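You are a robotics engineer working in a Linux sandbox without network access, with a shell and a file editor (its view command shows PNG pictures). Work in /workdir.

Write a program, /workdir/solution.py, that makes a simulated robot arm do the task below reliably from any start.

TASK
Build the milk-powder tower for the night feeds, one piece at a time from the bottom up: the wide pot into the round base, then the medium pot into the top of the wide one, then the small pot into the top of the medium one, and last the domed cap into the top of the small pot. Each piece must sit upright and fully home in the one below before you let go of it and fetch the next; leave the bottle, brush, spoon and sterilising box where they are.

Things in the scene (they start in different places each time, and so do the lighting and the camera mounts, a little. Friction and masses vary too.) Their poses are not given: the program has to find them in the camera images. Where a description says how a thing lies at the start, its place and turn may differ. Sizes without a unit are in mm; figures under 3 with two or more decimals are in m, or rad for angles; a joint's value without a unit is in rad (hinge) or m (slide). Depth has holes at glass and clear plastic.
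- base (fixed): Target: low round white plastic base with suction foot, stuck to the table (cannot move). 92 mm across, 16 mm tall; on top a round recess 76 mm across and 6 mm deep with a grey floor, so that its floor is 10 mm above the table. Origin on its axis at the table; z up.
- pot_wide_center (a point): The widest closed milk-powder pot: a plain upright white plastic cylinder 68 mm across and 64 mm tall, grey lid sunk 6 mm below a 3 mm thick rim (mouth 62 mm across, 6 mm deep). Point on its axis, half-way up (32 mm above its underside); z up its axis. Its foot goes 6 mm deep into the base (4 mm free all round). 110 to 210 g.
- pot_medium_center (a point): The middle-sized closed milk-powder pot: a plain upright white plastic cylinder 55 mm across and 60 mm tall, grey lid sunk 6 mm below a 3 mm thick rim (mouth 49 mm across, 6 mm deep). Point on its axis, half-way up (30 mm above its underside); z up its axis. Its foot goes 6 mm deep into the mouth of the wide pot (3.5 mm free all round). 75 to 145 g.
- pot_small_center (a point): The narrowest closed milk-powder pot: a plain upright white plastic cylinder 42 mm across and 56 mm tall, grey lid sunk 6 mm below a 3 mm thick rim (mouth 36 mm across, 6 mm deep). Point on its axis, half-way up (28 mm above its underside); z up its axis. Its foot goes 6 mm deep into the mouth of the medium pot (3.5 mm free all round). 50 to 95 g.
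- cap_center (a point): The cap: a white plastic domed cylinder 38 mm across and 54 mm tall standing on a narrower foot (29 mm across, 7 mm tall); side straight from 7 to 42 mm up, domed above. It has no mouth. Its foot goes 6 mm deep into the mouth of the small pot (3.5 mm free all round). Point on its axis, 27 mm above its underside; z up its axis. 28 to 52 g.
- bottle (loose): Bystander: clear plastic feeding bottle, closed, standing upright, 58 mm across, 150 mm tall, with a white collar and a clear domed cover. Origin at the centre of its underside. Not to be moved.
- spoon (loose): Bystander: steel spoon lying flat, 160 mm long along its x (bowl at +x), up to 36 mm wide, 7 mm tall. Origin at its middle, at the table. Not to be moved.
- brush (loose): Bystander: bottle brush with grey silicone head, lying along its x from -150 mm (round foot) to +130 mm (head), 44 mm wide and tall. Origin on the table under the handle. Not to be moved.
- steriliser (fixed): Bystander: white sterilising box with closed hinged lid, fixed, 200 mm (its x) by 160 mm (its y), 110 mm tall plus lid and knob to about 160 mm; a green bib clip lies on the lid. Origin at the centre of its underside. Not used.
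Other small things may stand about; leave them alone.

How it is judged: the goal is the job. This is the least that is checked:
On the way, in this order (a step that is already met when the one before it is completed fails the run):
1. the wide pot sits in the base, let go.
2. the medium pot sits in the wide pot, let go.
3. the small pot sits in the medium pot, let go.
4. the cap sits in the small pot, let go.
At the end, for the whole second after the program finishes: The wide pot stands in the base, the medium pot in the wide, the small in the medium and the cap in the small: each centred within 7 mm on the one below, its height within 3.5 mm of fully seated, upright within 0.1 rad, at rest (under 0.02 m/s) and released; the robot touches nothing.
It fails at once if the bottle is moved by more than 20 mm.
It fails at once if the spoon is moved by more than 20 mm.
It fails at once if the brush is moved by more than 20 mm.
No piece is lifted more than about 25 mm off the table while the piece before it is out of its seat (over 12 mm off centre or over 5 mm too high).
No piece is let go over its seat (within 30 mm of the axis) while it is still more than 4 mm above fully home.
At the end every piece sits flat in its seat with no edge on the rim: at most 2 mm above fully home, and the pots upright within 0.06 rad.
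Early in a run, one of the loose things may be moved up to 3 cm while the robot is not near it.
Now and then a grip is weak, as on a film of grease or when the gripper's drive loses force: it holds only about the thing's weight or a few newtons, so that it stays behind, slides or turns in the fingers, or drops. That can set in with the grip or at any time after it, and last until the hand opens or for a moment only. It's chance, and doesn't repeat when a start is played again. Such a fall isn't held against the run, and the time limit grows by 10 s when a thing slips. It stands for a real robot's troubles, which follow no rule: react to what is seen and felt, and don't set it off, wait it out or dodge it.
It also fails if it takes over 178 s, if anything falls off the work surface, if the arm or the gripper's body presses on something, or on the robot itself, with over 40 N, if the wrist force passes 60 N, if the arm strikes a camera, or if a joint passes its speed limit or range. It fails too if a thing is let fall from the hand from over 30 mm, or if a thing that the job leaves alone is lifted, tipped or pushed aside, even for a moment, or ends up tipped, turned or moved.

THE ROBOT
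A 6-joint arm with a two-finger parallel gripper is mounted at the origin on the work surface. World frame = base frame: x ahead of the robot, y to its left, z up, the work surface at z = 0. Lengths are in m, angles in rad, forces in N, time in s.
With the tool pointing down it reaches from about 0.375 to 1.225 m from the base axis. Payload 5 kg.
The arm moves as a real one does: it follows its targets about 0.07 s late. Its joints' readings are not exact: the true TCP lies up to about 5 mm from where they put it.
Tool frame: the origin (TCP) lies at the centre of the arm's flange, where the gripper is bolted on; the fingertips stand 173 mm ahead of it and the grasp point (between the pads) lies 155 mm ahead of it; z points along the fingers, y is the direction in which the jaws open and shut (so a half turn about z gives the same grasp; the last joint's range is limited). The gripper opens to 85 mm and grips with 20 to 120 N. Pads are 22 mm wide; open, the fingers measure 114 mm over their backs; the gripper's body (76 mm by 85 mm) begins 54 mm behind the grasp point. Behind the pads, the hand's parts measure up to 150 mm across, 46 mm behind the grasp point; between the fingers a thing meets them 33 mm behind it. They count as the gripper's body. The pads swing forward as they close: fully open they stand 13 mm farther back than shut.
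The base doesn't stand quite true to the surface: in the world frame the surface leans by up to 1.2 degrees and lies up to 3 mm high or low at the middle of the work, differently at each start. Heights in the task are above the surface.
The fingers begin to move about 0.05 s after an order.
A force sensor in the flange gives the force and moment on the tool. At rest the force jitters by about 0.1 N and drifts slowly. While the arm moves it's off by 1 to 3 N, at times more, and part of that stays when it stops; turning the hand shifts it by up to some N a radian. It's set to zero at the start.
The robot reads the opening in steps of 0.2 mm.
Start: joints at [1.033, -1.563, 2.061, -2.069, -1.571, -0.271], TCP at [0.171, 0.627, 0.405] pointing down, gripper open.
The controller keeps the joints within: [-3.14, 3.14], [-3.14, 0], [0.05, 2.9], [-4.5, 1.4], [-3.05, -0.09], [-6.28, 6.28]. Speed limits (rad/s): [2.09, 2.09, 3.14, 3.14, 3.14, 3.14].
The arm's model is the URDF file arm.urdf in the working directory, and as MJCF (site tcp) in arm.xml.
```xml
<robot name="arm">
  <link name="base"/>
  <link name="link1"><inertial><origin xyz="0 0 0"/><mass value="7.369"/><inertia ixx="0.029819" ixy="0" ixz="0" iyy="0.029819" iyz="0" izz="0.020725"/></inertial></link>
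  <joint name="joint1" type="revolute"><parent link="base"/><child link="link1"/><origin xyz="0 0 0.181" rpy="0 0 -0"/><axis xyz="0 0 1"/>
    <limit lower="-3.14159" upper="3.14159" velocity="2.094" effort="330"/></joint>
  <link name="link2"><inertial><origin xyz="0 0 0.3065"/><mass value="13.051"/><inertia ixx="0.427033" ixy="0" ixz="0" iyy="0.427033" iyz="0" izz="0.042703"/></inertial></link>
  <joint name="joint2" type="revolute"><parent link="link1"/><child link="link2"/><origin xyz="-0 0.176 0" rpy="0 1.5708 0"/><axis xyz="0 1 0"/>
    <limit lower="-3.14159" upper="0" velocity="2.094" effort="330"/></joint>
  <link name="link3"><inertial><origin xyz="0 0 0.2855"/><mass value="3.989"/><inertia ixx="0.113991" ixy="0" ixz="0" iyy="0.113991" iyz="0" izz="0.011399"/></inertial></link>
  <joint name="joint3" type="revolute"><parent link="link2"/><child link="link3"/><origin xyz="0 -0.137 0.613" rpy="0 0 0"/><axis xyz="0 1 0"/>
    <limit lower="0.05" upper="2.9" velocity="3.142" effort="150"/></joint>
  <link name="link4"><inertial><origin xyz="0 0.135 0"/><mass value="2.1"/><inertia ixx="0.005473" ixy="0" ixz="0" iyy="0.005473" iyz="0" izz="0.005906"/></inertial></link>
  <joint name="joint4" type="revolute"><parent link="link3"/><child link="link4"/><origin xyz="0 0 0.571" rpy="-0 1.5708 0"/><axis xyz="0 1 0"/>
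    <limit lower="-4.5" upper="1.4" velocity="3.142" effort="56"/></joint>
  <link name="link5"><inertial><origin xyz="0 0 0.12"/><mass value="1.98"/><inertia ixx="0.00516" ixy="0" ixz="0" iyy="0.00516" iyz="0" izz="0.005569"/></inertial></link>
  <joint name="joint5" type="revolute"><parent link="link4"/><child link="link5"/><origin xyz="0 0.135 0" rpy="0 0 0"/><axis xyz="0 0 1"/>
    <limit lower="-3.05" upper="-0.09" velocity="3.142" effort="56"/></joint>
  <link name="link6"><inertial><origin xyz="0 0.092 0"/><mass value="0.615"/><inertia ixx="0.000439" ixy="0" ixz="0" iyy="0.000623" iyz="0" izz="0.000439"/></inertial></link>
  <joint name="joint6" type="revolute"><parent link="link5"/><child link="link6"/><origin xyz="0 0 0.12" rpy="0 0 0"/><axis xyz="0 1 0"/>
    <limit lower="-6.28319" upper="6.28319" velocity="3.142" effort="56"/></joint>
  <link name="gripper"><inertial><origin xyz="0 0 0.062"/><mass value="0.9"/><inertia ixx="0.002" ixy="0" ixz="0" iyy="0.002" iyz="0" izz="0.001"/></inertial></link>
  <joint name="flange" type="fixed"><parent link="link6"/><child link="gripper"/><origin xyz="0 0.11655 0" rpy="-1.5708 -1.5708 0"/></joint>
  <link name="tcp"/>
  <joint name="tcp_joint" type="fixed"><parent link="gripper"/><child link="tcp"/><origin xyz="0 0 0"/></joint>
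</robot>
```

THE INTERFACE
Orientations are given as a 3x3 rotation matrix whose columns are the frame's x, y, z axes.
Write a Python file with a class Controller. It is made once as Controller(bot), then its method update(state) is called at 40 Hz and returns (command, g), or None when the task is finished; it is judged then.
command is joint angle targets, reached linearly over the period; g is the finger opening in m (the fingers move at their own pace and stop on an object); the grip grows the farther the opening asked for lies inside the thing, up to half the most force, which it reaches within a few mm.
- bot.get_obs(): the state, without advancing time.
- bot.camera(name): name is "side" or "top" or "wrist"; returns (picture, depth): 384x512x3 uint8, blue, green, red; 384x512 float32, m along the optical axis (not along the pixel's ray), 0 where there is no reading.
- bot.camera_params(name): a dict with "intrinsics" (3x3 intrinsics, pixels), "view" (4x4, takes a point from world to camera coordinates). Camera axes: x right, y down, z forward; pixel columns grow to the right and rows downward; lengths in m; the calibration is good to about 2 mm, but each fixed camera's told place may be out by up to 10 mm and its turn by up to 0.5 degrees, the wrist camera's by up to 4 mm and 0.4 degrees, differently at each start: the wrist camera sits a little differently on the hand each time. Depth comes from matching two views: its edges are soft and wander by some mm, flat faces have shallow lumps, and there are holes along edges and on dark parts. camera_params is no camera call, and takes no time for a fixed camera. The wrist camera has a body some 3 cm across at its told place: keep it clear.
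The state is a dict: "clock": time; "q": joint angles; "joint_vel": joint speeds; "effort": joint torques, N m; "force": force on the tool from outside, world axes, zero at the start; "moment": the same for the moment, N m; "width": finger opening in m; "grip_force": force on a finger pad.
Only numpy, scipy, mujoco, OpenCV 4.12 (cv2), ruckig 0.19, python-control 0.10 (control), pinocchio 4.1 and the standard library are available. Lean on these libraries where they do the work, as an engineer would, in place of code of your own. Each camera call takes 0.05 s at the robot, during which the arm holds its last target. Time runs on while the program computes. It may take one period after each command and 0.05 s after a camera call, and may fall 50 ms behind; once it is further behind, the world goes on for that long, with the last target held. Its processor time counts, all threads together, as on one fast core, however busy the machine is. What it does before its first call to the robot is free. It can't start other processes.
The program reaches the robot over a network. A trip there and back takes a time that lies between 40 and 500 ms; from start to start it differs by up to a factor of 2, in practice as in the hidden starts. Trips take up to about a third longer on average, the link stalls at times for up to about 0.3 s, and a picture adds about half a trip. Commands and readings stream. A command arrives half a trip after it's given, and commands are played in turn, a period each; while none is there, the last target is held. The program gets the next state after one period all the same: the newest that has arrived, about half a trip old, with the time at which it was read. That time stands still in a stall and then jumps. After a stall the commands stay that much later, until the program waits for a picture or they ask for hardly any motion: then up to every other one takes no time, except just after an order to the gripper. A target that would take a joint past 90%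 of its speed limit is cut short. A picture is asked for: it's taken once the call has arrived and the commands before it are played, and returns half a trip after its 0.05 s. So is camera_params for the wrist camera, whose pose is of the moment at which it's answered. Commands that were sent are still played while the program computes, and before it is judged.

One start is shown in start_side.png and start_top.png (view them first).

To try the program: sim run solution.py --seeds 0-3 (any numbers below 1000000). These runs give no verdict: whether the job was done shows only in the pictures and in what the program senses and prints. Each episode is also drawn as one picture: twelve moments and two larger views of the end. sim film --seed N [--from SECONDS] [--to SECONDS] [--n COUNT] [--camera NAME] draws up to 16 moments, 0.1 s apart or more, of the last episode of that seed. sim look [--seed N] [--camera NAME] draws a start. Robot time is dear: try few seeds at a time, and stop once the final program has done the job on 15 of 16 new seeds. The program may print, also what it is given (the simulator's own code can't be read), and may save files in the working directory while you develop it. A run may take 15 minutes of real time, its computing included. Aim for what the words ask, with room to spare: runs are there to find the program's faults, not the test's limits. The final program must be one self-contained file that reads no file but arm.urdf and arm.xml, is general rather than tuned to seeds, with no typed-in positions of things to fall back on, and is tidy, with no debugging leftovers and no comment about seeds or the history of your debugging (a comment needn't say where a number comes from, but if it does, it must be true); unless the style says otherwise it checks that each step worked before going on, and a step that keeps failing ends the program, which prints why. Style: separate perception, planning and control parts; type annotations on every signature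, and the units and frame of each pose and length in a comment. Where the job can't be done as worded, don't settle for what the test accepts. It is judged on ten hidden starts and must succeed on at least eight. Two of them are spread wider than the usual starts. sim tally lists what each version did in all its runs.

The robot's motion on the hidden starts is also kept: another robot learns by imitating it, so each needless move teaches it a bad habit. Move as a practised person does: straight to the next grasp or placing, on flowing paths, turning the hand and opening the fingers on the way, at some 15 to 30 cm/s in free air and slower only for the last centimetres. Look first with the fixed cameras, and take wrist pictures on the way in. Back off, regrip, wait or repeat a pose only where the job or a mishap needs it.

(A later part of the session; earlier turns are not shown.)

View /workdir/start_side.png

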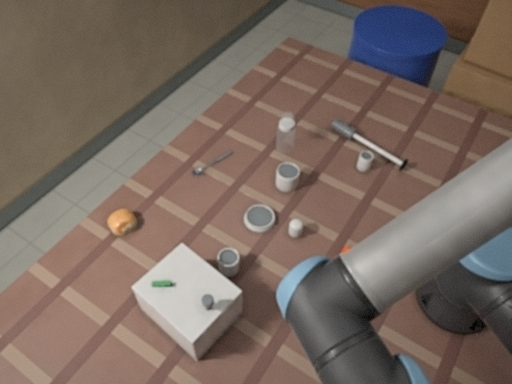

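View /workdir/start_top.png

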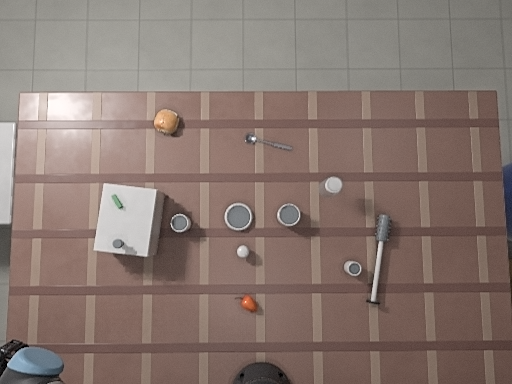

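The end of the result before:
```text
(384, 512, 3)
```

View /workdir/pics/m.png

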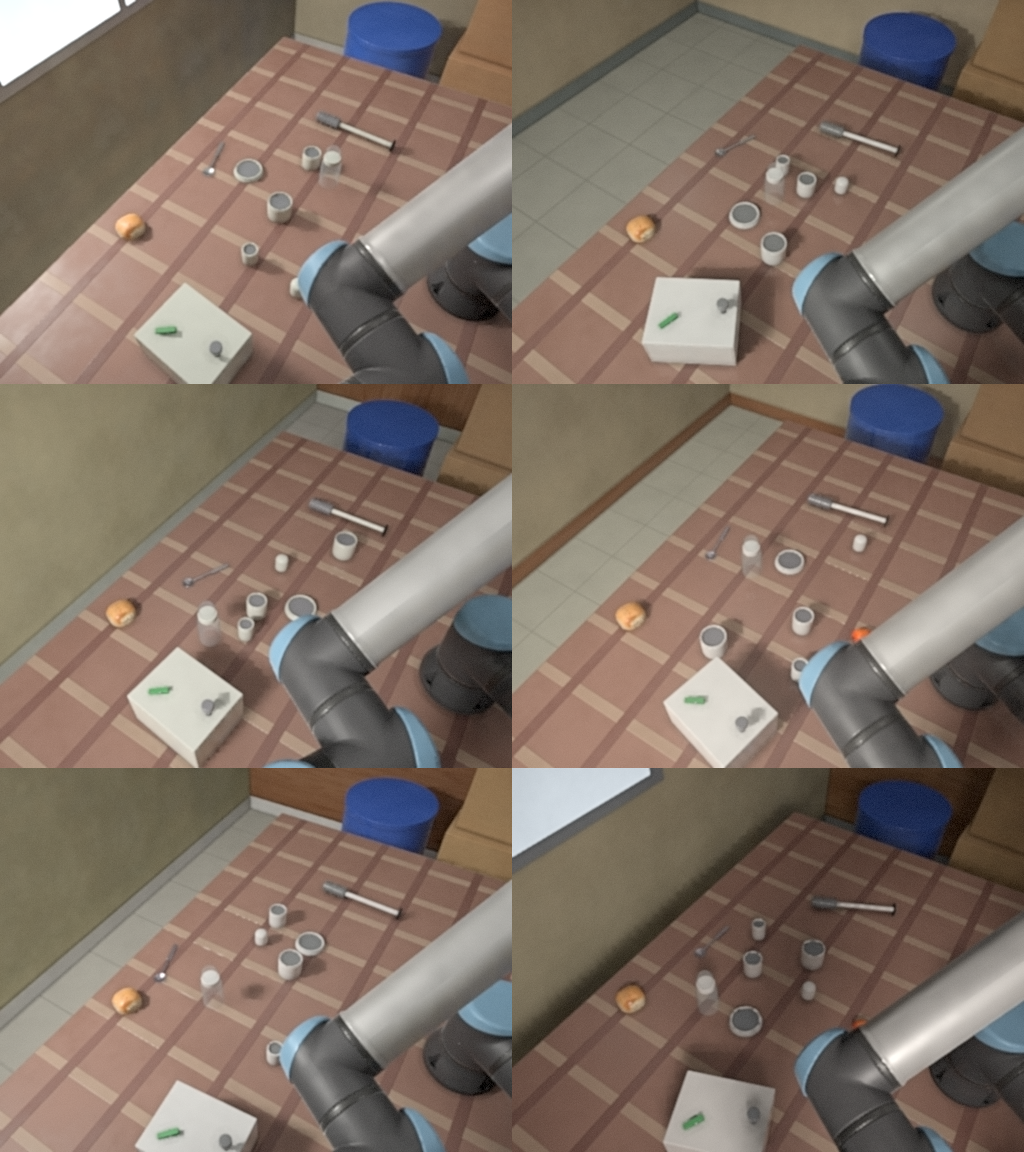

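```bash
cd /workdir; mkdir -p data; cat > probe.py <<'E'
import numpy as np, pickle, time, glob
class Controller:
    def __init__(s,bot):
        s.bot=bot
        d={'obs':bot.get_obs()}
        for n in ('top','side','wrist'):
            d[n]=(bot.camera(n),bot.camera_params(n)); print(n,bot.get_obs()['clock'])
        k=len(glob.glob('/workdir/data/start_*'))
        pickle.dump(d,open(f'/workdir/data/start_{k}.pkl','wb'))
        if k==0:
            print(d['obs']); 
            for n in ('top','side','wrist'): print(d[n][1])
    def update(s,st): return None
E
time sim run probe.py --seeds 0-7; ls data pics
```

```text
seed 0: ran (2.55 s)
  peaks (forces smoothed over 0.04 s; joint_speed as a share of its limit): {'wrist_N': 0.03, 'joint_speed': 0.0}
  printed:
    top 0.2417
    side 0.5667
    wrist 1.1333
seed 1: ran (2.19 s)
  peaks (forces smoothed over 0.04 s; joint_speed as a share of its limit): {'wrist_N': 0.03, 'joint_speed': 0.0}
  printed:
    top 0.175
    side 0.425
    wrist 0.8333
seed 2: ran (2.12 s)
  peaks (forces smoothed over 0.04 s; joint_speed as a share of its limit): {'wrist_N': 0.03, 'joint_speed': 0.0}
  printed:
    top 0.2333
    side 0.4417
    wrist 0.7583
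    {'clock': 0.0, 'q': array([ 1.03302412, -1.56329209,  2.06121287, -2.06879643, -1.57081233,
           -0.27097926]), 'joint_vel': array([-3.50990254e-04, -5.59324895e-04,  1.56929660e-03,  8.69467999e-05,
            2.14733247e-03, -1.26596096e-03]), 'effort': array([ 3.13223118e-01, -4.31154403e+01, -4.10116808e+01, -4.13236501e+00,
           -9.73967997e-03, -3.68800487e-02]), 'force': array([0., 0., 0.]), 'moment': array([-6.88954354e-05,  6.52004028e-04,  4.91671968e-04]), 'grip_force': 0.0, 'width': 0.085424}
    {'intrinsics': array([[397.98767993,   0.        , 250.62387258],
           [  0.        , 397.98767993, 195.90614782],
           [  0.        ,   0.        ,   1.        ]]), 'view': array([[ 0.01140594, -0.99988568,  0.00992597,  0.02159496],
           [-0.99247395, -0.01253064, -0.12181318,  0.61853845],
           [ 0.12192363, -0.00846187, -0.99250341,  1.23956762],
           [ 0.        ,  0.        ,  0.        ,  1.        ]])}
    {'intrinsics': array([[443.26287472,   0.        , 253.18274585],
           [  0.        , 443.26287472, 191.71468715],
           [  0.        ,   0.        ,   1.        ]]), 'view': array([[-0.84056829, -0.54160062, -0.01066378,  0.54514593],
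           [-0.4131836 ,  0.65374621, -0.63395205,  0.27463156],
           [ 0.35032023, -0.52847389, -0.77329883,  1.1563373 ],
           [ 0.        ,  0.        ,  0.        ,  1.        ]])}
    {'intrinsics': array([[400.8823638 ,   0.        , 261.57136921],
           [  0.        , 400.8823638 , 187.94037319],
           [  0.        ,   0.        ,   1.        ]]), 'view': array([[ 9.64594822e-01, -2.63735760e-01,  5.27570262e-04,
            -1.47671619e-02],
           [-2.49804580e-01, -9.12997314e-01,  3.22542364e-01,
             5.73748766e-01],
           [-8.45842855e-02, -3.11254484e-01, -9.46554882e-01,
             5.90121955e-01],
           [ 0.00000000e+00,  0.00000000e+00,  0.00000000e+00,
             1.00000000e+00]])}
seed 3: ran (2.07 s)
  peaks (forces smoothed over 0.04 s; joint_speed as a share of its limit): {'wrist_N': 0.03, 'joint_speed': 0.0}
  printed:
    top 0.1583
    side 0.3833
    wrist 0.7083
seed 4: ran (2.43 s)
  peaks (forces smoothed over 0.04 s; joint_speed as a share of its limit): {'wrist_N': 0.03, 'joint_speed': 0.0}
  printed:
    top 0.25
    side 0.5417
    wrist 1.05
seed 5: ran (2.75 s)
  peaks (forces smoothed over 0.04 s; joint_speed as a share of its limit): {'wrist_N': 0.04, 'joint_speed': 0.0}
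  printed:
    top 0.4167
    side 0.775
    wrist 1.3417
seed 6: ran (2.27 s)
  peaks (forces smoothed over 0.04 s; joint_speed as a share of its limit): {'wrist_N': 0.03, 'joint_speed': 0.0}
  printed:
    top 0.175
    side 0.475
    wrist 0.8917
seed 7: ran (2.17 s)
  peaks (forces smoothed over 0.04 s; joint_speed as a share of its limit): {'wrist_N': 0.03, 'joint_speed': 0.0}
  printed:
    top 0.1667
    side 0.4417
    wrist 0.8083
8 run
data:
start_0.pkl
start_1.pkl
start_2.pkl
start_3.pkl
start_4.pkl
start_5.pkl
start_6.pkl
start_7.pkl

pics:
look_1.png
look_2.png
look_3.png
look_4.png
look_5.png
look_6.png
m.png

real	0m13.406s
user	0m0.041s
sys	0m0.004s
```

```bash
cd /workdir; cat > v.py <<'E'
import pickle,numpy as np,cv2,mujoco
np.set_printoptions(precision=4,suppress=True)
m=mujoco.MjModel.from_xml_path('arm.xml');D=mujoco.MjData(m)
rows=[]
for k in range(8):
    d=pickle.load(open(f'data/start_{k}.pkl','rb'))
    D.qpos[:]=d['obs']['q'];mujoco.mj_kinematics(m,D)
    T=np.eye(4);T[:3,:3]=D.site_xmat[0].reshape(3,3);T[:3,3]=D.site_xpos[0]
    C=np.linalg.inv(T)@np.linalg.inv(d['wrist'][1]['view'])
    if k<2:print(T,C)
    print(C[:3,3],np.linalg.inv(d['top'][1]['view'])[:3,3],np.linalg.inv(d['side'][1]['view'])[:3,3],d['wrist'][1]['intrinsics'][0,0])
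    (im,z),p=d['top'];K=p['intrinsics'];V=np.linalg.inv(p['view'])
    v,u=np.mgrid[:384,:512]
    P=np.stack([(u-K[0,2])/K[0,0]*z,(v-K[1,2])/K[1,1]*z,z],-1)@V[:3,:3].T+V[:3,3]
    h=cv2.applyColorMap(np.clip((P[...,2]+.02)/.12*255,0,255).astype('u1'),cv2.COLORMAP_TURBO);h[z==0]=0
    rows.append(cv2.resize(np.hstack([im[100:340,80:420],h[100:340,80:420]]),None,fx=2,fy=2,interpolation=cv2.INTER_NEAREST))
cv2.imwrite('pics/a.png',np.vstack(rows[:3]));cv2.imwrite('pics/b.png',np.vstack(rows[3:6]))
cv2.imwrite('pics/c.png',d['wrist'][0][0])
E
python v.py
```

View /workdir/pics/a.png

View /workdir/pics/c.png

```text
[[ 0.2636  0.9646  0.0001  0.1714]
 [ 0.9646 -0.2636  0.0001  0.627 ]
 [ 0.0001  0.     -1.      0.4047]
 [ 0.      0.      0.      1.    ]] [[-0.0001 -0.9465 -0.3226  0.0834]
 [ 1.     -0.0003  0.0004  0.0147]
 [-0.0005 -0.3226  0.9465  0.0312]
 [ 0.      0.      0.      1.    ]]
[0.0834 0.0147 0.0312] [0.4625 0.0398 1.3054] [0.1666 0.7268 1.0741] 400.88236379894016
[[ 0.2636  0.9646  0.      0.1714]
 [ 0.9646 -0.2636  0.0001  0.627 ]
 [ 0.0001  0.     -1.      0.4047]
 [ 0.      0.      0.      1.    ]] [[-0.0001 -0.9465 -0.3226  0.0834]
 [ 1.     -0.0003  0.0005  0.0147]
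 [-0.0005 -0.3226  0.9465  0.0312]
 [ 0.      0.      0.      1.    ]]
[0.0834 0.0147 0.0312] [0.4549 0.0347 1.2991] [0.132  0.7436 1.0228] 400.88236379894016
[0.0834 0.0146 0.0312] [0.4738 0.0448 1.2972] [0.1896 0.7373 1.0498] 400.88236379894016
[0.0834 0.0146 0.0312] [0.4761 0.0174 1.279 ] [0.1733 0.7104 1.0381] 400.88236379894016
[0.0834 0.0146 0.0312] [0.4709 0.0351 1.299 ] [0.1998 0.7102 1.0636] 400.88236379894016
[0.0834 0.0146 0.0312] [0.4666 0.0313 1.2834] [0.1527 0.715  1.061 ] 400.88236379894016
[0.0834 0.0146 0.0312] [0.5097 0.0239 1.2932] [0.1864 0.724  1.0552] 400.88236379894016
[0.0834 0.0146 0.0312] [0.4384 0.0117 1.2784] [0.1443 0.7033 1.0579] 400.88236379894016
```

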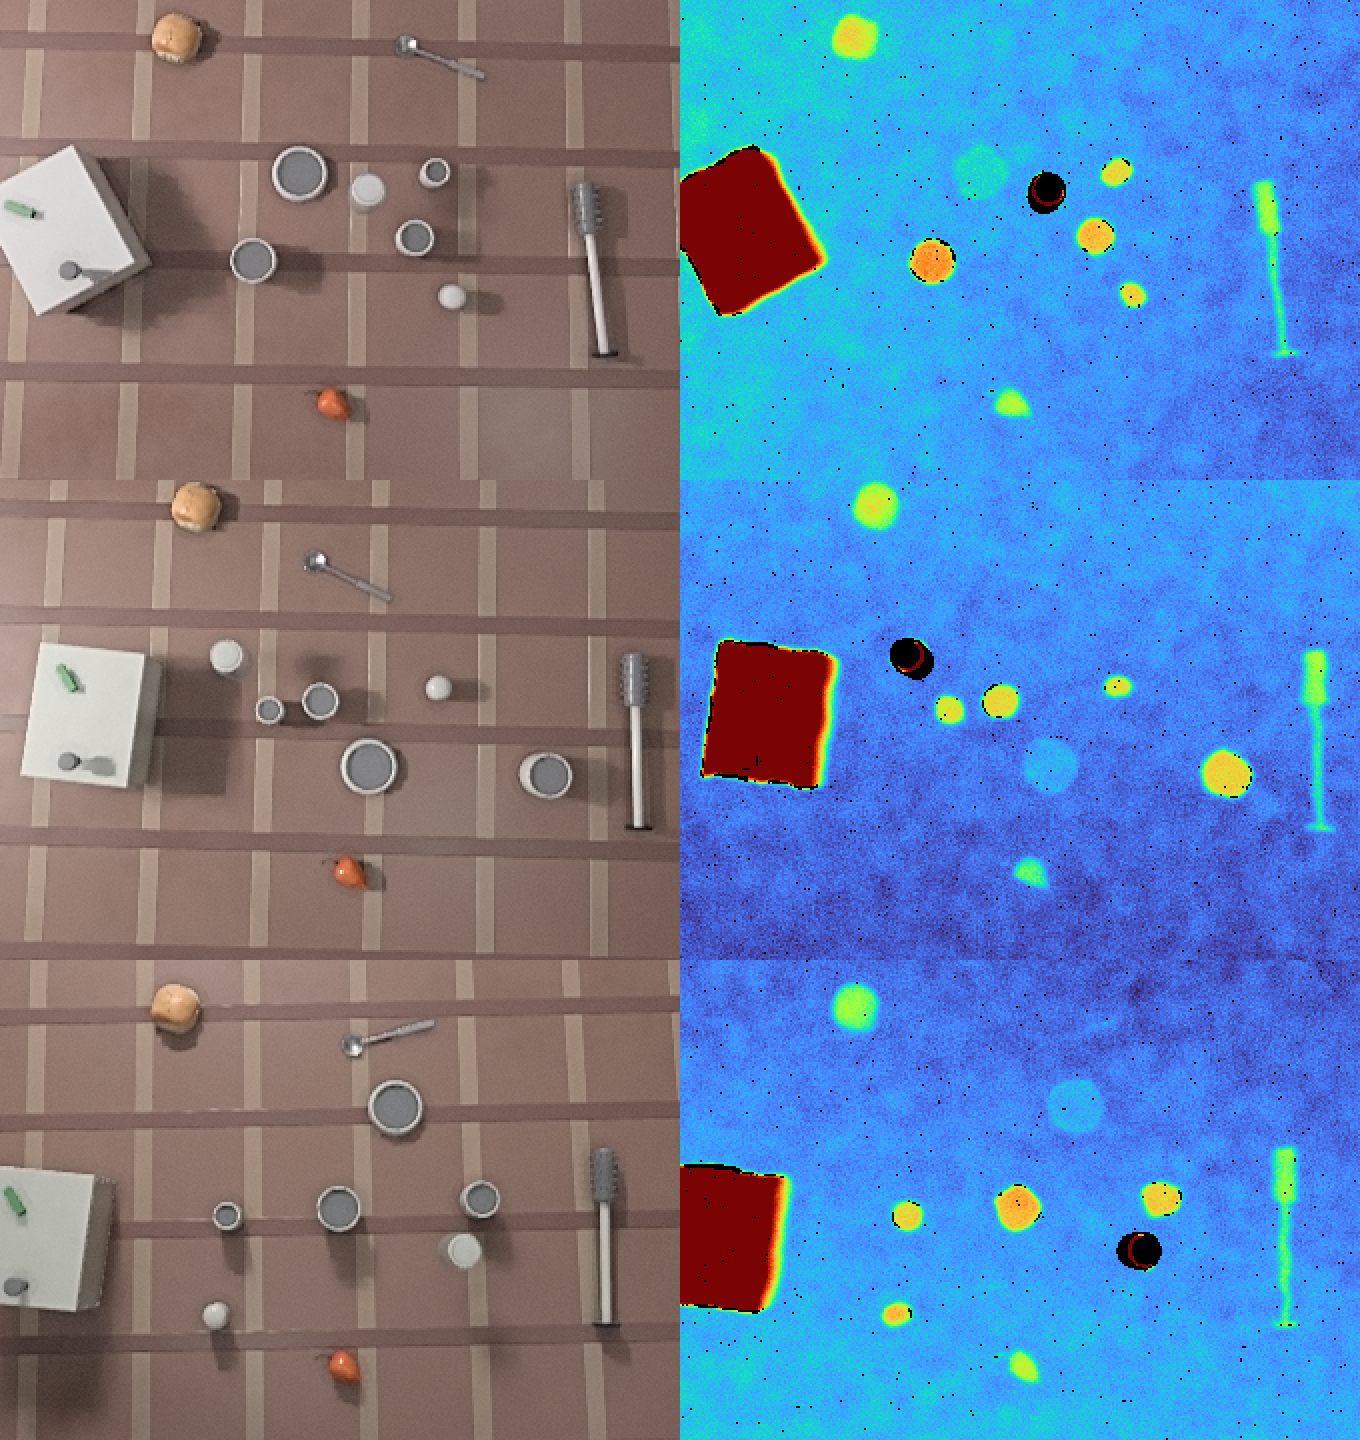

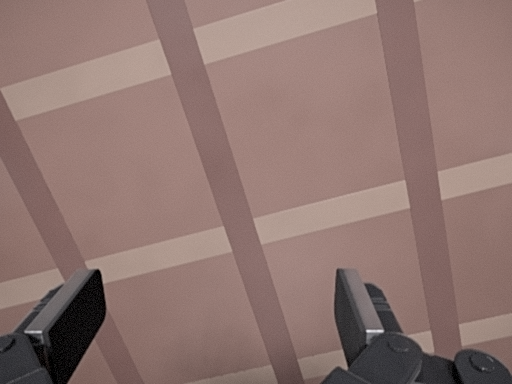

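```bash
cd /workdir; cat > v2.py <<'E'
import pickle,numpy as np,cv2
rows=[]
for k in range(4):
    d=pickle.load(open(f'data/start_{k}.pkl','rb'))
    (im,z),p=d['wrist'];K=p['intrinsics']
    C=np.array([[0,-.9465,-.3226,.0834],[1,0,0,.0147],[0,-.3226,.9465,.0312],[0,0,0,1]]);V=np.linalg.inv(C)
    h=cv2.applyColorMap(np.clip((z-.08)/.1*255,0,255).astype('u1'),cv2.COLORMAP_TURBO);h[z==0]=0
    o=[]
    for a in (im,h):
        a=cv2.resize(a,None,fx=3,fy=3,interpolation=cv2.INTER_CUBIC)
        for sy in(-1,1):
          for x in(-.011,.011):
            for zz in (.160,.1225):
              q=K@(V@[x,sy*.0427,zz,1])[:3];cv2.circle(a,(int(q[0]/q[2]*3+1),int(q[1]/q[2]*3+1)),3,(0,255,0),-1)
        o+= [a[720:,0:400],a[720:,900:1300]]
    rows.append(np.hstack(o)); print(K[0,2],K[1,2],d['obs']['width'])
cv2.imwrite('pics/a.png',np.vstack(rows))
E
python v2.py
```

View /workdir/pics/a.png

```text
261.5713692100393 187.94037319288714 0.085424
261.5713692100393 187.94037319288714 0.085424
261.5713692100393 187.94037319288714 0.085424
261.5713692100393 187.94037319288714 0.085424
```

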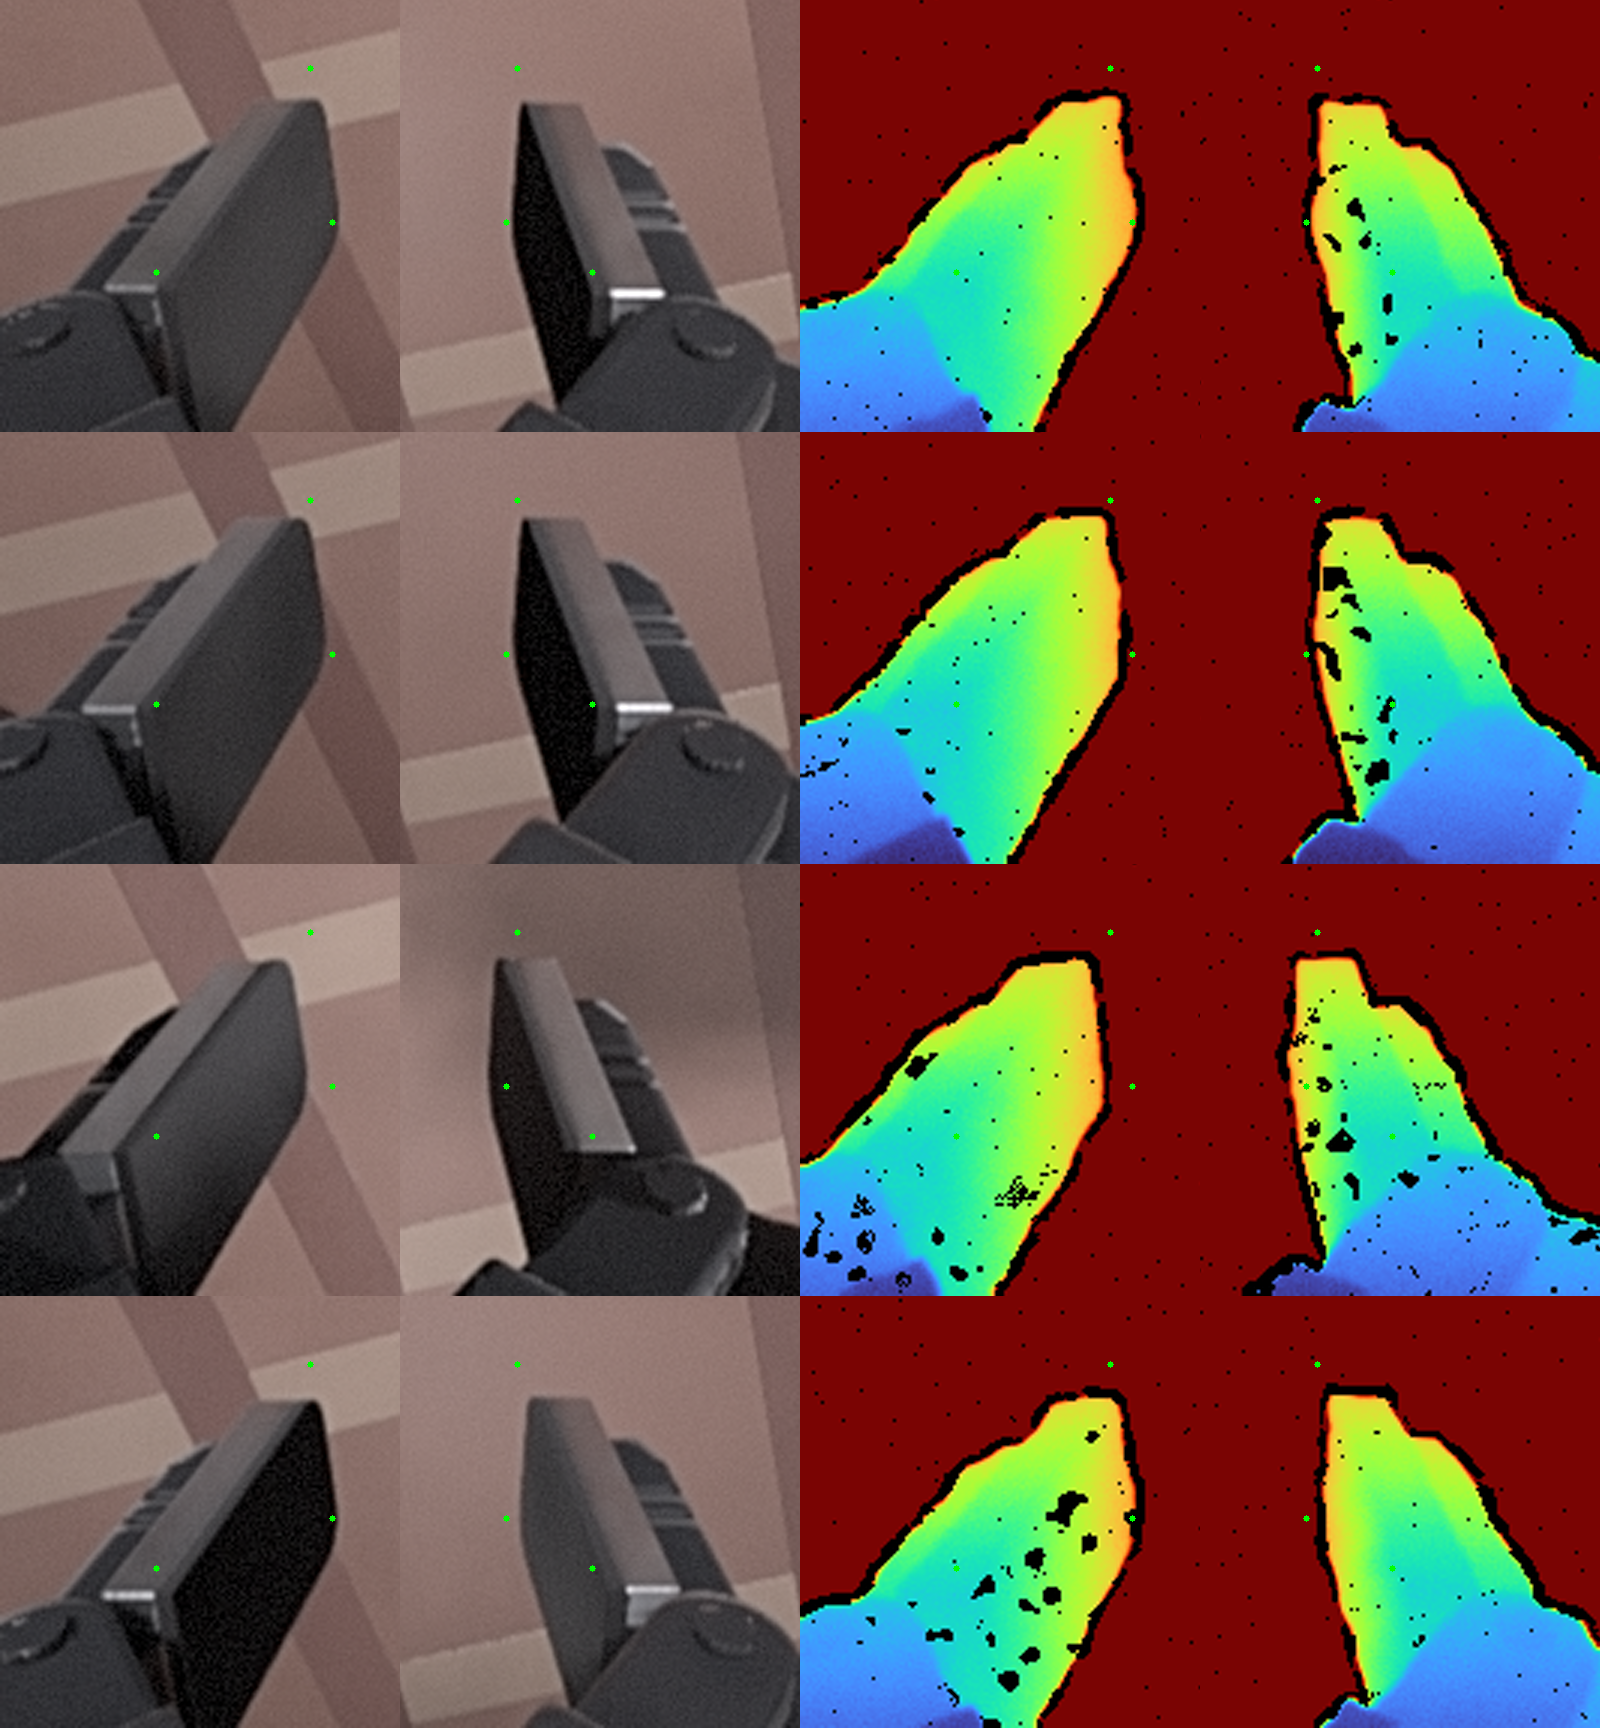

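```bash
cd /workdir; cat > v3.py <<'E'
import pickle,numpy as np,cv2
np.set_printoptions(precision=2,suppress=True)
rows=[]
for k in range(8):
    d=pickle.load(open(f'data/start_{k}.pkl','rb'))
    (im,z),p=d['wrist'];K=p['intrinsics']
    C=np.array([[0,-.9465,-.3226,.0834],[1,0,0,.0147],[0,-.3226,.9465,.0312],[0,0,0,1]])
    v,u=np.mgrid[:384,:512]
    P=np.stack([(u-K[0,2])/K[0,0]*z,(v-K[1,2])/K[1,1]*z,z],-1)@C[:3,:3].T+C[:3,3]
    m=(z>0)&(z<.2); m=cv2.erode(m.astype('u1'),np.ones((3,3)))>0
    Q=P[m]*1000
    a=np.zeros((400,1600,3),'u1')
    s=(Q[:,2]>130)&(Q[:,2]<152)
    for q in Q[s]: a[np.clip(int(150-q[0]*7),0,399),np.clip(int(500+q[1]*7),0,999)]=255
    for q in Q[Q[:,1]>0]: a[np.clip(int(150-q[0]*7),0,399),np.clip(int(1000+(q[2]-90)*7),0,1599)]=(255,255,0)
    rows.append(a[:300])
    o=[]
    for sg in(-1,1):
        F=Q[s&(Q[:,1]*sg>0)]
        x0=np.percentile(F[:,0],85)
        side=F[(F[:,0]>x0-2)]; inner=F[(F[:,0]<x0-5)&(F[:,0]>x0-17)&(abs(F[:,1])<np.percentile(abs(F[:,1]),20)+3)]
        G=Q[(Q[:,1]*sg>0)&(Q[:,0]>x0-3)]
        o+=[np.median(side[:,0]),np.median(inner[:,1]),np.percentile(G[:,2],99)]
    # table plane
    T=P[(z>.3)][::20];A=np.c_[T[:,:2],np.ones(len(T))];c=np.linalg.lstsq(A,T[:,2])[0]
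    print(np.array(o),c*1000,np.std(A@c-T[:,2])*1000)
cv2.imwrite('pics/a.png',np.vstack(rows[:4]))
E
python v3.py
```

View /workdir/pics/a.png

```text
[  8.55 -42.06 156.07   8.37  43.05 153.57] [-16.65  -5.89 394.46] 2.3839330202541267
[ 11.58 -42.35 153.65  11.52  42.88 151.69] [-11.41 -17.34 406.84] 2.390469562584674
[  9.55 -45.32 154.44   9.96  39.97 153.32] [  4.73  12.   393.09] 2.4032148001754816
[  8.87 -41.24 153.73   9.11  44.14 153.46] [-11.82   4.46 390.52] 2.7951857704512637
[ 11.3  -42.86 158.29  11.71  42.72 156.07] [ 14.19  -1.34 398.1 ] 6.082921235966569
[ 14.12 -41.79 156.42  13.74  43.44 153.67] [-15.27 -22.23 390.84] 10.768601905792737
[ 11.29 -41.38 152.22  11.32  43.86 151.28] [  9.29  -6.76 385.88] 10.548987289691192
[ 10.73 -44.09 152.79  11.24  41.6  152.76] [-16.68  -8.43 394.48] 1.6259282397278343
```

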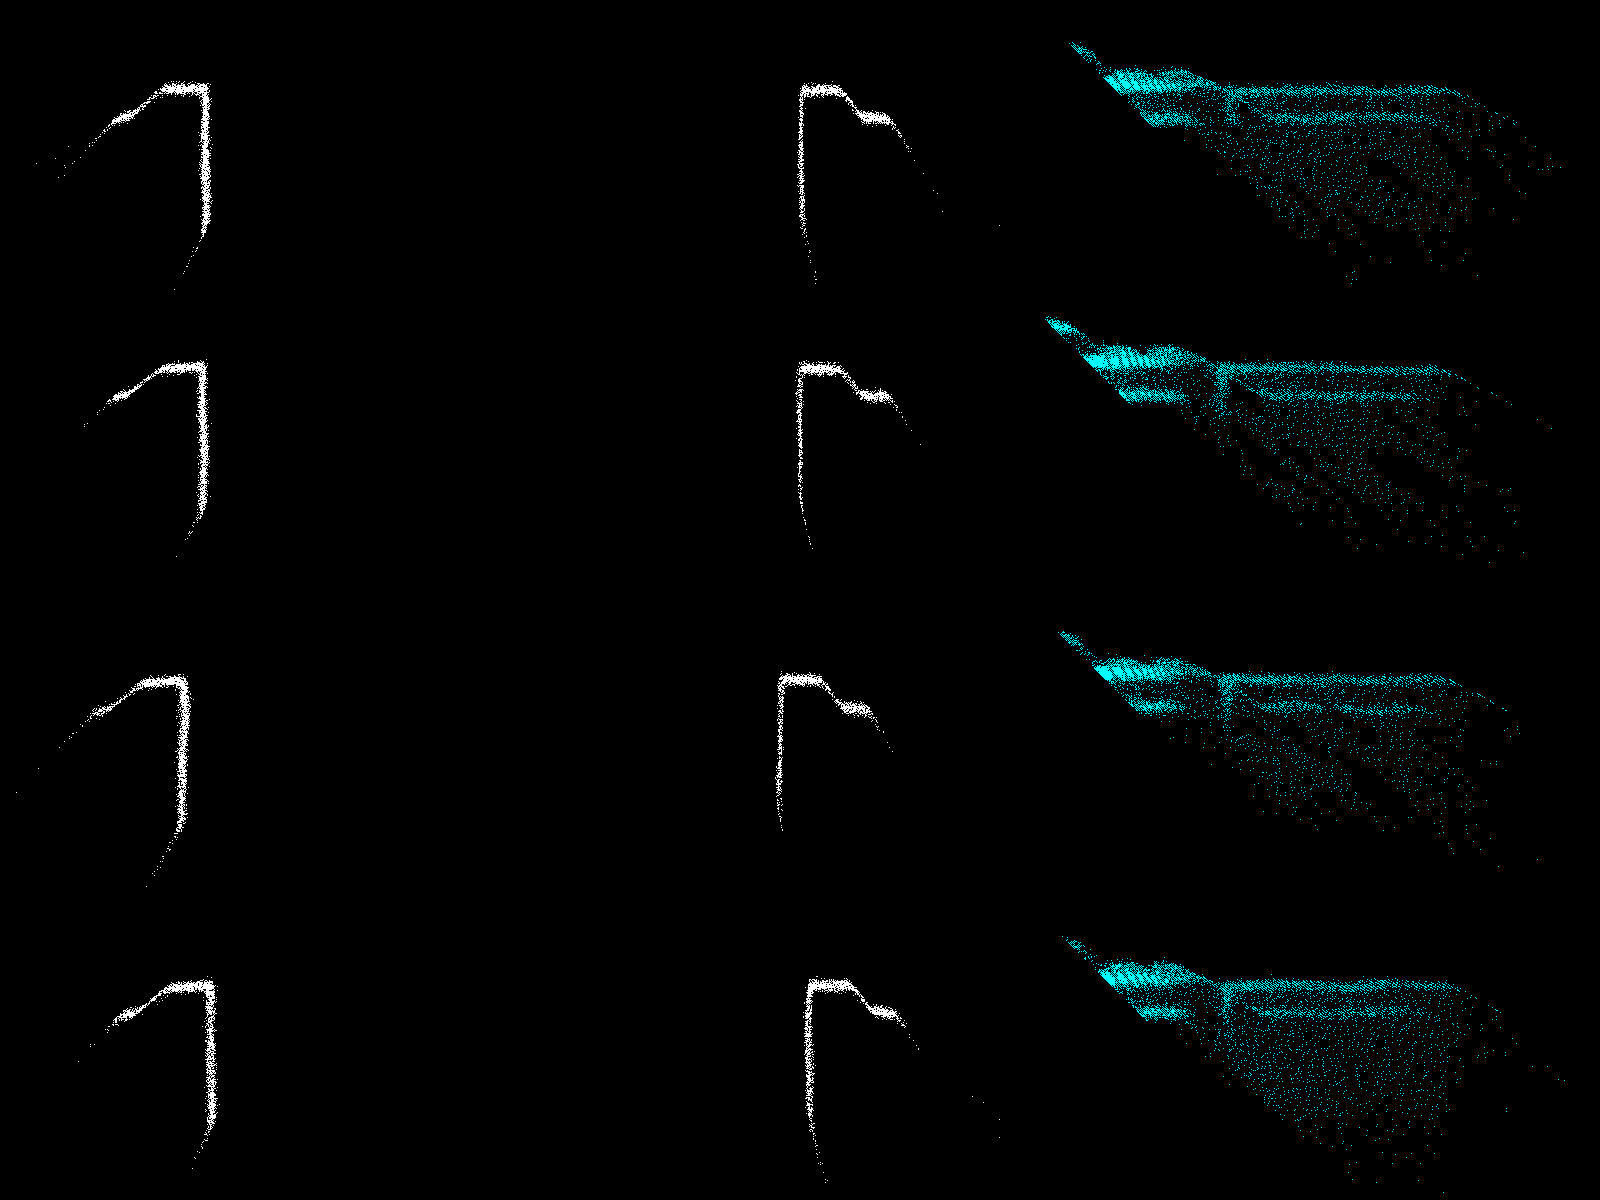

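```bash
cd /workdir; mkdir -p src; cat > src/a_head.py <<'E'
"""Build the milk-powder tower: wide pot, medium pot, small pot and cap, bottom up.

Units: lengths in m, angles in rad, forces in N, times in s; image places in pixels.
Frames: "world" is the arm's base frame; "hand" is the tool frame moved to the grasp point
(z along the fingers, y across the jaws); a thing's own frame has its origin at the centre of
its underside and z up its axis. A pose is a 4x4 matrix from the named frame to the world.
"""
from __future__ import annotations

import os
from dataclasses import dataclass, field, replace
from typing import Any, Callable, Generator, Optional

import cv2
import mujoco
import numpy as np
from scipy import ndimage
from scipy.optimize import least_squares
from scipy.spatial.transform import Rotation

cv2.setNumThreads(1)

Array = np.ndarray
State = dict[str, Any]

PERIOD = 0.025  # s between commands
GRASP_REACH = 0.155  # m from the flange to the grasp point, along tool z
FULL_OPENING = 0.085  # m
PAD_HALF_WIDTH = 0.011  # m along hand x
RECESS = 0.006  # m, depth of every mouth
BOTTLE_RADIUS, BOTTLE_HEIGHT = 0.029, 0.150  # m
Z_AXIS = np.array([0.0, 0.0, 1.0])


class TaskFailure(Exception):
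    """The job cannot go on; the message says why."""


@dataclass(frozen=True)
class Shape:
    """A round part of the tower. Lengths in m, heights above its underside."""

    name: str
    radius: float
    height: float
    mouth: float  # radius of the mouth, 0 for none
    grasp_height: float

    @property
    def floor(self) -> float:
        """Height (m) of the mouth's floor, on which the next piece stands."""
        return self.height - RECESS


BASE = Shape("base", 0.046, 0.016, 0.038, 0.0)
WIDE = Shape("wide pot", 0.034, 0.064, 0.031, 0.044)
MEDIUM = Shape("medium pot", 0.0275, 0.060, 0.0245, 0.040)
SMALL = Shape("small pot", 0.021, 0.056, 0.018, 0.037)
CAP = Shape("cap", 0.019, 0.054, 0.0, 0.034)
TOWER = (BASE, WIDE, MEDIUM, SMALL, CAP)
CAP_FOOT_RADIUS, CAP_FOOT_HEIGHT, CAP_SHOULDER = 0.0145, 0.007, 0.042  # m


@dataclass(frozen=True)
class Thing:
    """A shape with the centre of its underside (m) and its unit axis; world frame unless said."""

    shape: Shape
    foot: Array
    axis: Array

    def at(self, height: float) -> Array:
        """The point (m) on the axis `height` m above the underside."""
        return self.foot + height * self.axis

    def moved(self, pose: Array) -> Thing:
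        """The same thing carried through the 4x4 transform `pose`."""
        return Thing(self.shape, transform(pose, self.foot), pose[:3, :3] @ self.axis)


@dataclass(frozen=True)
class Plane:
    """The table top: a point on it (m) and its upward unit normal, world frame."""

    point: Array
    up: Array

    def height(self, points: Array) -> Array:
        """Heights (m) of world points above the table."""
        return (points - self.point) @ self.up

    def lift(self, xy: Array, height: float | Array = 0.0) -> Array:
        """World points (m) at world `xy` and `height` m above the table."""
        z = self.point[2] + (height - (xy - self.point[:2]) @ self.up[:2]) / self.up[2]
        return np.concatenate([xy, np.asarray(z)[..., None]], axis=-1)


def transform(pose: Array, points: Array) -> Array:
    """Apply a 4x4 transform to points (..., 3), m."""
    return points @ pose[:3, :3].T + pose[:3, 3]


def make_pose(rotation: Array, position: Array) -> Array:
    """A 4x4 pose from a rotation matrix and a position in m."""
    pose = np.eye(4)
    pose[:3, :3], pose[:3, 3] = rotation, position
    return pose


def unit(vector: Array) -> Array:
    """The vector scaled to length one."""
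    return vector / np.linalg.norm(vector)


def angle_between(a: Array, b: Array) -> float:
    """Angle (rad) between two unit vectors."""
    return float(np.arccos(np.clip(a @ b, -1.0, 1.0)))


def across(axis: Array) -> tuple[Array, Array]:
    """Two unit vectors at right angles to the unit vector `axis` and to each other."""
    helper = np.eye(3)[np.argmin(np.abs(axis))]
    first = unit(helper - (helper @ axis) * axis)
    return first, np.cross(axis, first)


E
cat > src/b0.py <<'E'
class View:
    """One colour and depth picture with its camera's pose (camera to world)."""

    def __init__(self, picture: Array, depth: Array, intrinsics: Array, pose: Array) -> None:
        self.picture, self.depth, self.intrinsics, self.pose = picture, depth, intrinsics, pose
        self.eye = pose[:3, 3]  # m, world
        self.light = picture.min(axis=2).astype(np.float32)  # high only where white

    def rays(self, step: int) -> Array:
        """World directions of every `step`-th pixel, of length 1 m along the optical axis."""
        rows, cols = np.mgrid[: self.depth.shape[0] : step, : self.depth.shape[1] : step]
        pixels = np.stack([cols, rows, np.ones_like(rows)], axis=-1)
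        return pixels @ (self.pose[:3, :3] @ np.linalg.inv(self.intrinsics)).T

    def cloud(self, step: int) -> tuple[Array, Array]:
        """World points (m) of every `step`-th pixel and the mask of those with a reading."""
        depth = self.depth[::step, ::step]
        return self.eye + self.rays(step) * depth[..., None], depth > 0

    def project(self, points: Array) -> tuple[Array, Array]:
        """Pixels (column, row) and depths (m) of world points."""
        image = (points - self.eye) @ self.pose[:3, :3] @ self.intrinsics.T
        return image[..., :2] / np.maximum(image[..., 2:], 1e-3), image[..., 2]

    @staticmethod
    def sample(image: Array, pixels: Array, mode: int = cv2.INTER_LINEAR) -> Array:
        """Values of `image` at a 2-D array of pixels (column, row); 0 outside it."""
        return cv2.remap(image, pixels.astype(np.float32), None, mode)


def fit_table(view: View) -> Plane:
    points, valid = view.cloud(6)
    points = points[valid & (np.abs(points[..., 2]) < 0.04)]
    design = np.c_[points[:, :2], np.ones(len(points))]
    keep = np.ones(len(points), bool)
    for _ in range(6):
        slope = np.linalg.lstsq(design[keep], points[keep, 2], rcond=None)[0]
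        misfit = np.abs(design @ slope - points[:, 2])
        keep = misfit < 3.5 * np.median(misfit)
    return Plane(points[keep].mean(axis=0), unit(np.array([-slope[0], -slope[1], 1.0])))


def find_upright(view, shape, level, centre, half, step):
    """scores on grid; level = Plane on which it stands"""
    xs = np.arange(-half[0], half[0] + step, step); ys = np.arange(-half[1], half[1] + step, step)
    grid = np.stack(np.meshgrid(xs, ys), -1) + centre
    top = shape.height if shape.mouth else CAP_SHOULDER + .006
    pix, dep = view.project(level.lift(grid, top))
    light = np.log(view.sample(view.light, pix) + 10)
    pts, valid = view.cloud(1)
    h = np.where(valid, level.height(pts), np.nan).astype(np.float32)
    h = view.sample(h, pix, cv2.INTER_NEAREST)
    def shifted(img, r, a):
        M = np.float32([[1, 0, r*np.cos(a)/step], [0, 1, r*np.sin(a)/step]])
        return cv2.warpAffine(img, M, img.shape[::-1], flags=cv2.INTER_LINEAR | cv2.WARP_INVERSE_MAP)
    A = np.arange(12) * np.pi / 6
    if shape.mouth:
        ring = np.mean([np.clip(shifted(light, shape.mouth+.0015, a) - shifted(light, shape.mouth-.006, a), -.2, .2) for a in A], 0)/.2
        want = shape.floor
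    else:
        ring = np.mean([np.clip(shifted(light, .008, a) - shifted(light, .034, a), -.3, .3) for a in A], 0)/.3
        want = .05
    ok = np.nan_to_num(np.clip(2 - np.abs(h - want) / .008, 0, 1))
    n = int(shape.radius*1.0/step) | 1
    ok = cv2.blur(ok, (n, n))
    return grid, ring * ok
E
cat > t1.py <<'E'
exec(open('src/a_head.py').read());exec(open('src/b0.py').read())
import pickle,time
np.set_printoptions(precision=3,suppress=True)
for k in range(8):
    d=pickle.load(open(f'data/start_{k}.pkl','rb'))
    (im,z),p=d['top'];v=View(im,z,p['intrinsics'],np.linalg.inv(p['view']))
    t=time.time();T=fit_table(v);print(T)
    for s in TOWER:
        g,sc=find_upright(v,s,T,np.array([.65,0]),(.4,.6),.002)
        o=[]
        for _ in range(2):
            i=np.unravel_index(sc.argmax(),sc.shape);o+=[g[i],round(float(sc[i]),2)];sc[np.linalg.norm(g-g[i],axis=-1)<.03]=0
        print('  ',s.name,*o)
    print(time.time()-t)
E
python t1.py
```

```text
Plane(point=array([ 0.493, -0.016,  0.005]), up=array([-0.006, -0.015,  1.   ]))
   base [0.65  0.096] 0.99 [0.438 0.406] 0.55
   wide pot [0.508 0.164] 0.99 [ 0.54  -0.094] 0.42
   medium pot [ 0.546 -0.088] 1.0 [0.51  0.176] 0.4
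   small pot [ 0.65 -0.12] 1.0 [ 0.546 -0.076] 0.46
   cap [ 0.454 -0.152] 0.97 [ 0.652 -0.122] 0.91
3.544175863265991
Plane(point=array([ 0.486, -0.036, -0.002]), up=array([-0.018,  0.   ,  1.   ]))
   base [0.444 0.002] 0.99 [ 0.594 -0.454] 0.44
   wide pot [ 0.438 -0.274] 0.99 [ 0.438 -0.304] 0.24
   medium pot [0.544 0.084] 1.0 [ 0.442 -0.262] 0.41
   small pot [0.53  0.164] 0.99 [ 0.432 -0.256] 0.41
   cap [ 0.572 -0.106] 0.99 [0.546 0.082] 0.98
0.9017879962921143
Plane(point=array([ 0.479, -0.019,  0.003]), up=array([ 0.02 , -0.005,  1.   ]))
   base [ 0.68  -0.044] 0.99 [ 0.492 -0.374] 0.45
   wide pot [0.518 0.054] 0.99 [0.498 0.224] 0.27
   medium pot [ 0.526 -0.17 ] 0.99 [0.526 0.056] 0.39
   small pot [0.508 0.228] 0.99 [ 0.536 -0.166] 0.4
   cap [0.358 0.242] 1.0 [0.856 0.31 ] 0.75
0.7744216918945312
Plane(point=array([ 0.495, -0.03 , -0.   ]), up=array([ 0.002, -0.013,  1.   ]))
   base [ 0.58 -0.18] 1.0 [ 0.596 -0.402] 0.49
   wide pot [ 0.562 -0.01 ] 1.0 [ 0.67  -0.112] 0.32
   medium pot [ 0.676 -0.106] 1.0 [0.56 0.  ] 0.41
   small pot [0.42 0.23] 1.0 [ 0.672 -0.096] 0.52
   cap [0.618 0.242] 1.0 [ 0.676 -0.104] 0.77
2.382356882095337
Plane(point=array([ 0.489, -0.023, -0.   ]), up=array([0.014, 0.001, 1.   ]))
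   base [ 0.57  -0.096] 1.0 [0.6   0.196] 0.57
   wide pot [0.602 0.268] 1.0 [0.586 0.242] 0.3
   medium pot [0.43 0.09] 1.0 [0.61  0.276] 0.38
   small pot [0.37  0.224] 1.0 [0.434 0.1  ] 0.41
   cap [ 0.412 -0.266] 1.0 [0.368 0.226] 0.97
1.3934197425842285
Plane(point=array([ 0.486, -0.03 , -0.007]), up=array([ 0.002, -0.018,  1.   ]))
   base [ 0.514 -0.166] 1.0 [ 0.468 -0.092] 0.49
   wide pot [ 0.518 -0.038] 0.99 [ 0.65  -0.092] 0.24
   medium pot [ 0.652 -0.202] 0.99 [ 0.526 -0.03 ] 0.42
   small pot [0.416 0.24 ] 1.0 [ 0.652 -0.19 ] 0.46
   cap [ 0.644 -0.092] 1.0 [0.854 0.308] 0.78
0.7477419376373291
Plane(point=array([ 0.506, -0.029,  0.   ]), up=array([0.013, 0.001, 1.   ]))
   base [0.552 0.184] 0.99 [0.514 0.186] 0.45
   wide pot [ 0.508 -0.108] 0.65 [0.636 0.034] 0.26
   medium pot [0.636 0.022] 1.0 [ 0.498 -0.104] 0.41
   small pot [ 0.702 -0.106] 1.0 [0.628 0.028] 0.41
   cap [0.456 0.012] 1.0 [ 0.698 -0.116] 0.82
0.7510538101196289
Plane(point=array([ 0.497, -0.025, -0.002]), up=array([-0.016, -0.016,  1.   ]))
   base [0.558 0.092] 1.0 [0.584 0.142] 0.63
   wide pot [0.58  0.196] 0.99 [ 0.51  -0.248] 0.33
   medium pot [ 0.508 -0.24 ] 0.98 [0.59 0.2 ] 0.4
   small pot [ 0.524 -0.016] 1.0 [ 0.51  -0.228] 0.47
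   cap [0.448 0.124] 1.0 [ 0.52 -0.26] 0.64
0.7019119262695312
```

```bash
cd /workdir; cat > src/probe_tail.py <<'E'
import pickle,glob
class Arm:
    def __init__(self):
        self.model=mujoco.MjModel.from_xml_path('arm.xml');self.data=mujoco.MjData(self.model)
    def hand(self,q):
        self.data.qpos[:]=q;mujoco.mj_kinematics(self.model,self.data)
        R=self.data.site_xmat[0].reshape(3,3)
        return make_pose(R,self.data.site_xpos[0]+GRASP_REACH*R[:,2])
    def solve(self,pose,q):
        q=q.copy();J=np.zeros((6,6))
        for _ in range(20):
            H=self.hand(q);e=np.r_[pose[:3,3]-H[:3,3],Rotation.from_matrix(pose[:3,:3]@H[:3,:3].T).as_rotvec()]
            if np.abs(e).max()<1e-6:break
            mujoco.mj_comPos(self.model,self.data);mujoco.mj_jac(self.model,self.data,J[:3],J[3:],H[:3,3].copy(),self.model.site_bodyid[0])
            q+=np.linalg.solve(J,e)
        return q
class Controller:
    def __init__(s,bot):
        s.bot=bot;s.arm=Arm();s.st=bot.get_obs();s.q=s.st['q'].copy();s.g=.085;s.gen=s.run();s.log=[];s.pics=[]
    def update(s,st):
        s.st=st
        try: next(s.gen)
        except StopIteration:
            pickle.dump((s.log,s.pics),open(f'/workdir/data/probe_{len(glob.glob("/workdir/data/probe_*"))}.pkl','wb'));return None
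        s.log.append((st,s.q.copy(),s.g,s.tag));return s.q,s.g
    def move(s,p,T,R=None):
        H=s.arm.hand(s.q);R=H[:3,:3] if R is None else R
        rv=Rotation.from_matrix(R@H[:3,:3].T).as_rotvec();n=int(T/PERIOD)
        for i in range(1,n+1):
            t=i/n;u=t**3*(10-15*t+6*t*t)
            s.q=s.arm.solve(make_pose(Rotation.from_rotvec(rv*u).as_matrix()@H[:3,:3],H[:3,3]+u*(p-H[:3,3])),s.q);yield
    def look(s,n):
        t0=s.bot.get_obs()['clock'];im,z=s.bot.camera(n);o=s.bot.get_obs();p=s.bot.camera_params(n)
        s.pics.append(dict(tag=s.tag,name=n,im=im,z=z,p=p,o=o,q=s.q.copy(),t0=t0))
        return View(im,z,p['intrinsics'],np.linalg.inv(p['view']))
    def run(s):
        s.tag='start';v=s.look('top');T=fit_table(v);P={}
        for sh in TOWER:
            g,sc=find_upright(v,sh,T,np.array([.55,0]),(.25,.35),.003)
            for p in P.values(): sc[np.linalg.norm(g-p,axis=-1)<.05]=0
            P[sh]=g[np.unravel_index(sc.argmax(),sc.shape)]
        z=-T.up;x=unit(np.array([1,0,0])-z[0]*z);R=np.c_[x,np.cross(z,x),z]
        for sh in TOWER[1:]:
            s.tag='go '+sh.name
            yield from s.move(T.lift(P[sh],.2),2.5,R)
            yield from s.move(T.lift(P[sh],sh.height+.05),1.)
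            s.tag='hover '+sh.name;v=s.look('wrist');W=fit_table(v)
            g,sc=find_upright(v,sh,W,P[sh],(.07,.07),.001);i=np.unravel_index(sc.argmax(),sc.shape)
            sc2=ndimage.gaussian_filter(sc,2);i=np.unravel_index(sc2.argmax(),sc.shape);xy=g[i]
            print(sh.name,xy-P[sh],sc[i],W.up-T.up,W.height(T.lift(xy)))
            yield from s.move(W.lift(xy,sh.height+.02),.6)
            yield from s.move(W.lift(xy,sh.grasp_height),.8)
            s.tag='close '+sh.name
            for d in ((0,.001,.002,.003,.005,.01) if sh is WIDE else (.01,)):
                s.g=2*sh.radius-d
                for _ in range(30): yield
            s.tag='lift '+sh.name
            yield from s.move(W.lift(xy,sh.grasp_height+.02),.6)
            s.look('wrist')
            s.tag='down '+sh.name
            yield from s.move(W.lift(xy,sh.grasp_height+.002),.6)
            s.tag='press '+sh.name
            for k in range(60):
                yield from s.move(W.lift(xy,sh.grasp_height+.002-k*.0001),.03)
                if s.st['force'][2]>12:break
            for _ in range(20): yield
            s.tag='open '+sh.name;s.g=.085
            for _ in range(20): yield
            yield from s.move(T.lift(P[sh],.2),1.2)
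E
cat src/a_head.py src/b0.py src/probe_tail.py > probe.py; sim run probe.py --seeds 6-7
```

```text
seed 6: ran (49.29 s, 0.21 s of it while the program computed)
  peaks (forces smoothed over 0.04 s; joint_speed as a share of its limit): {'wrist_N': 43.0, 'joint_speed': 0.72}
  printed:
    wide pot [ 0.004 -0.001] 0.98296094 [ 8.19366792e-04 -2.40459365e-03 -1.17351973e-05] -0.008937257806378664
    medium pot [0.006 0.001] 0.99502236 [-1.18145676e-03 -3.63924373e-03  1.21629876e-05] -0.00960545143015219
    small pot [ 0.005 -0.003] 0.9931974 [-4.88108056e-04 -2.46987206e-03  5.86115287e-06] -0.009146843755591126
    cap [ 0.006 -0.003] 0.9972298 [-9.81392294e-05 -3.27910606e-03 -7.40562847e-07] -0.00940815569534425
seed 7: ran (47.84 s, 0.27 s of it while the program computed)
  peaks (forces smoothed over 0.04 s; joint_speed as a share of its limit): {'wrist_N': 56.75, 'joint_speed': 0.39}
  printed:
    wide pot [0.002 0.001] 0.99755114 [0.00597146 0.00308099 0.00011966] -0.004428264748721549
    medium pot [-0.001 -0.001] 0.9958849 [0.00910785 0.00600269 0.00017783] -0.004565501506977845
    small pot [0.001 0.001] 0.995465 [0.0077709  0.00444382 0.00015182] -0.004436441629195408
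    cap [0.025 0.01 ] 0.9916896 [0.00622221 0.00353867 0.00012772] -0.00479165250550921
seed 6 drawn, picture: /workdir/pics/film_10_6.png
seed 7 drawn, picture: /workdir/pics/film_10_7.png
2 run
```

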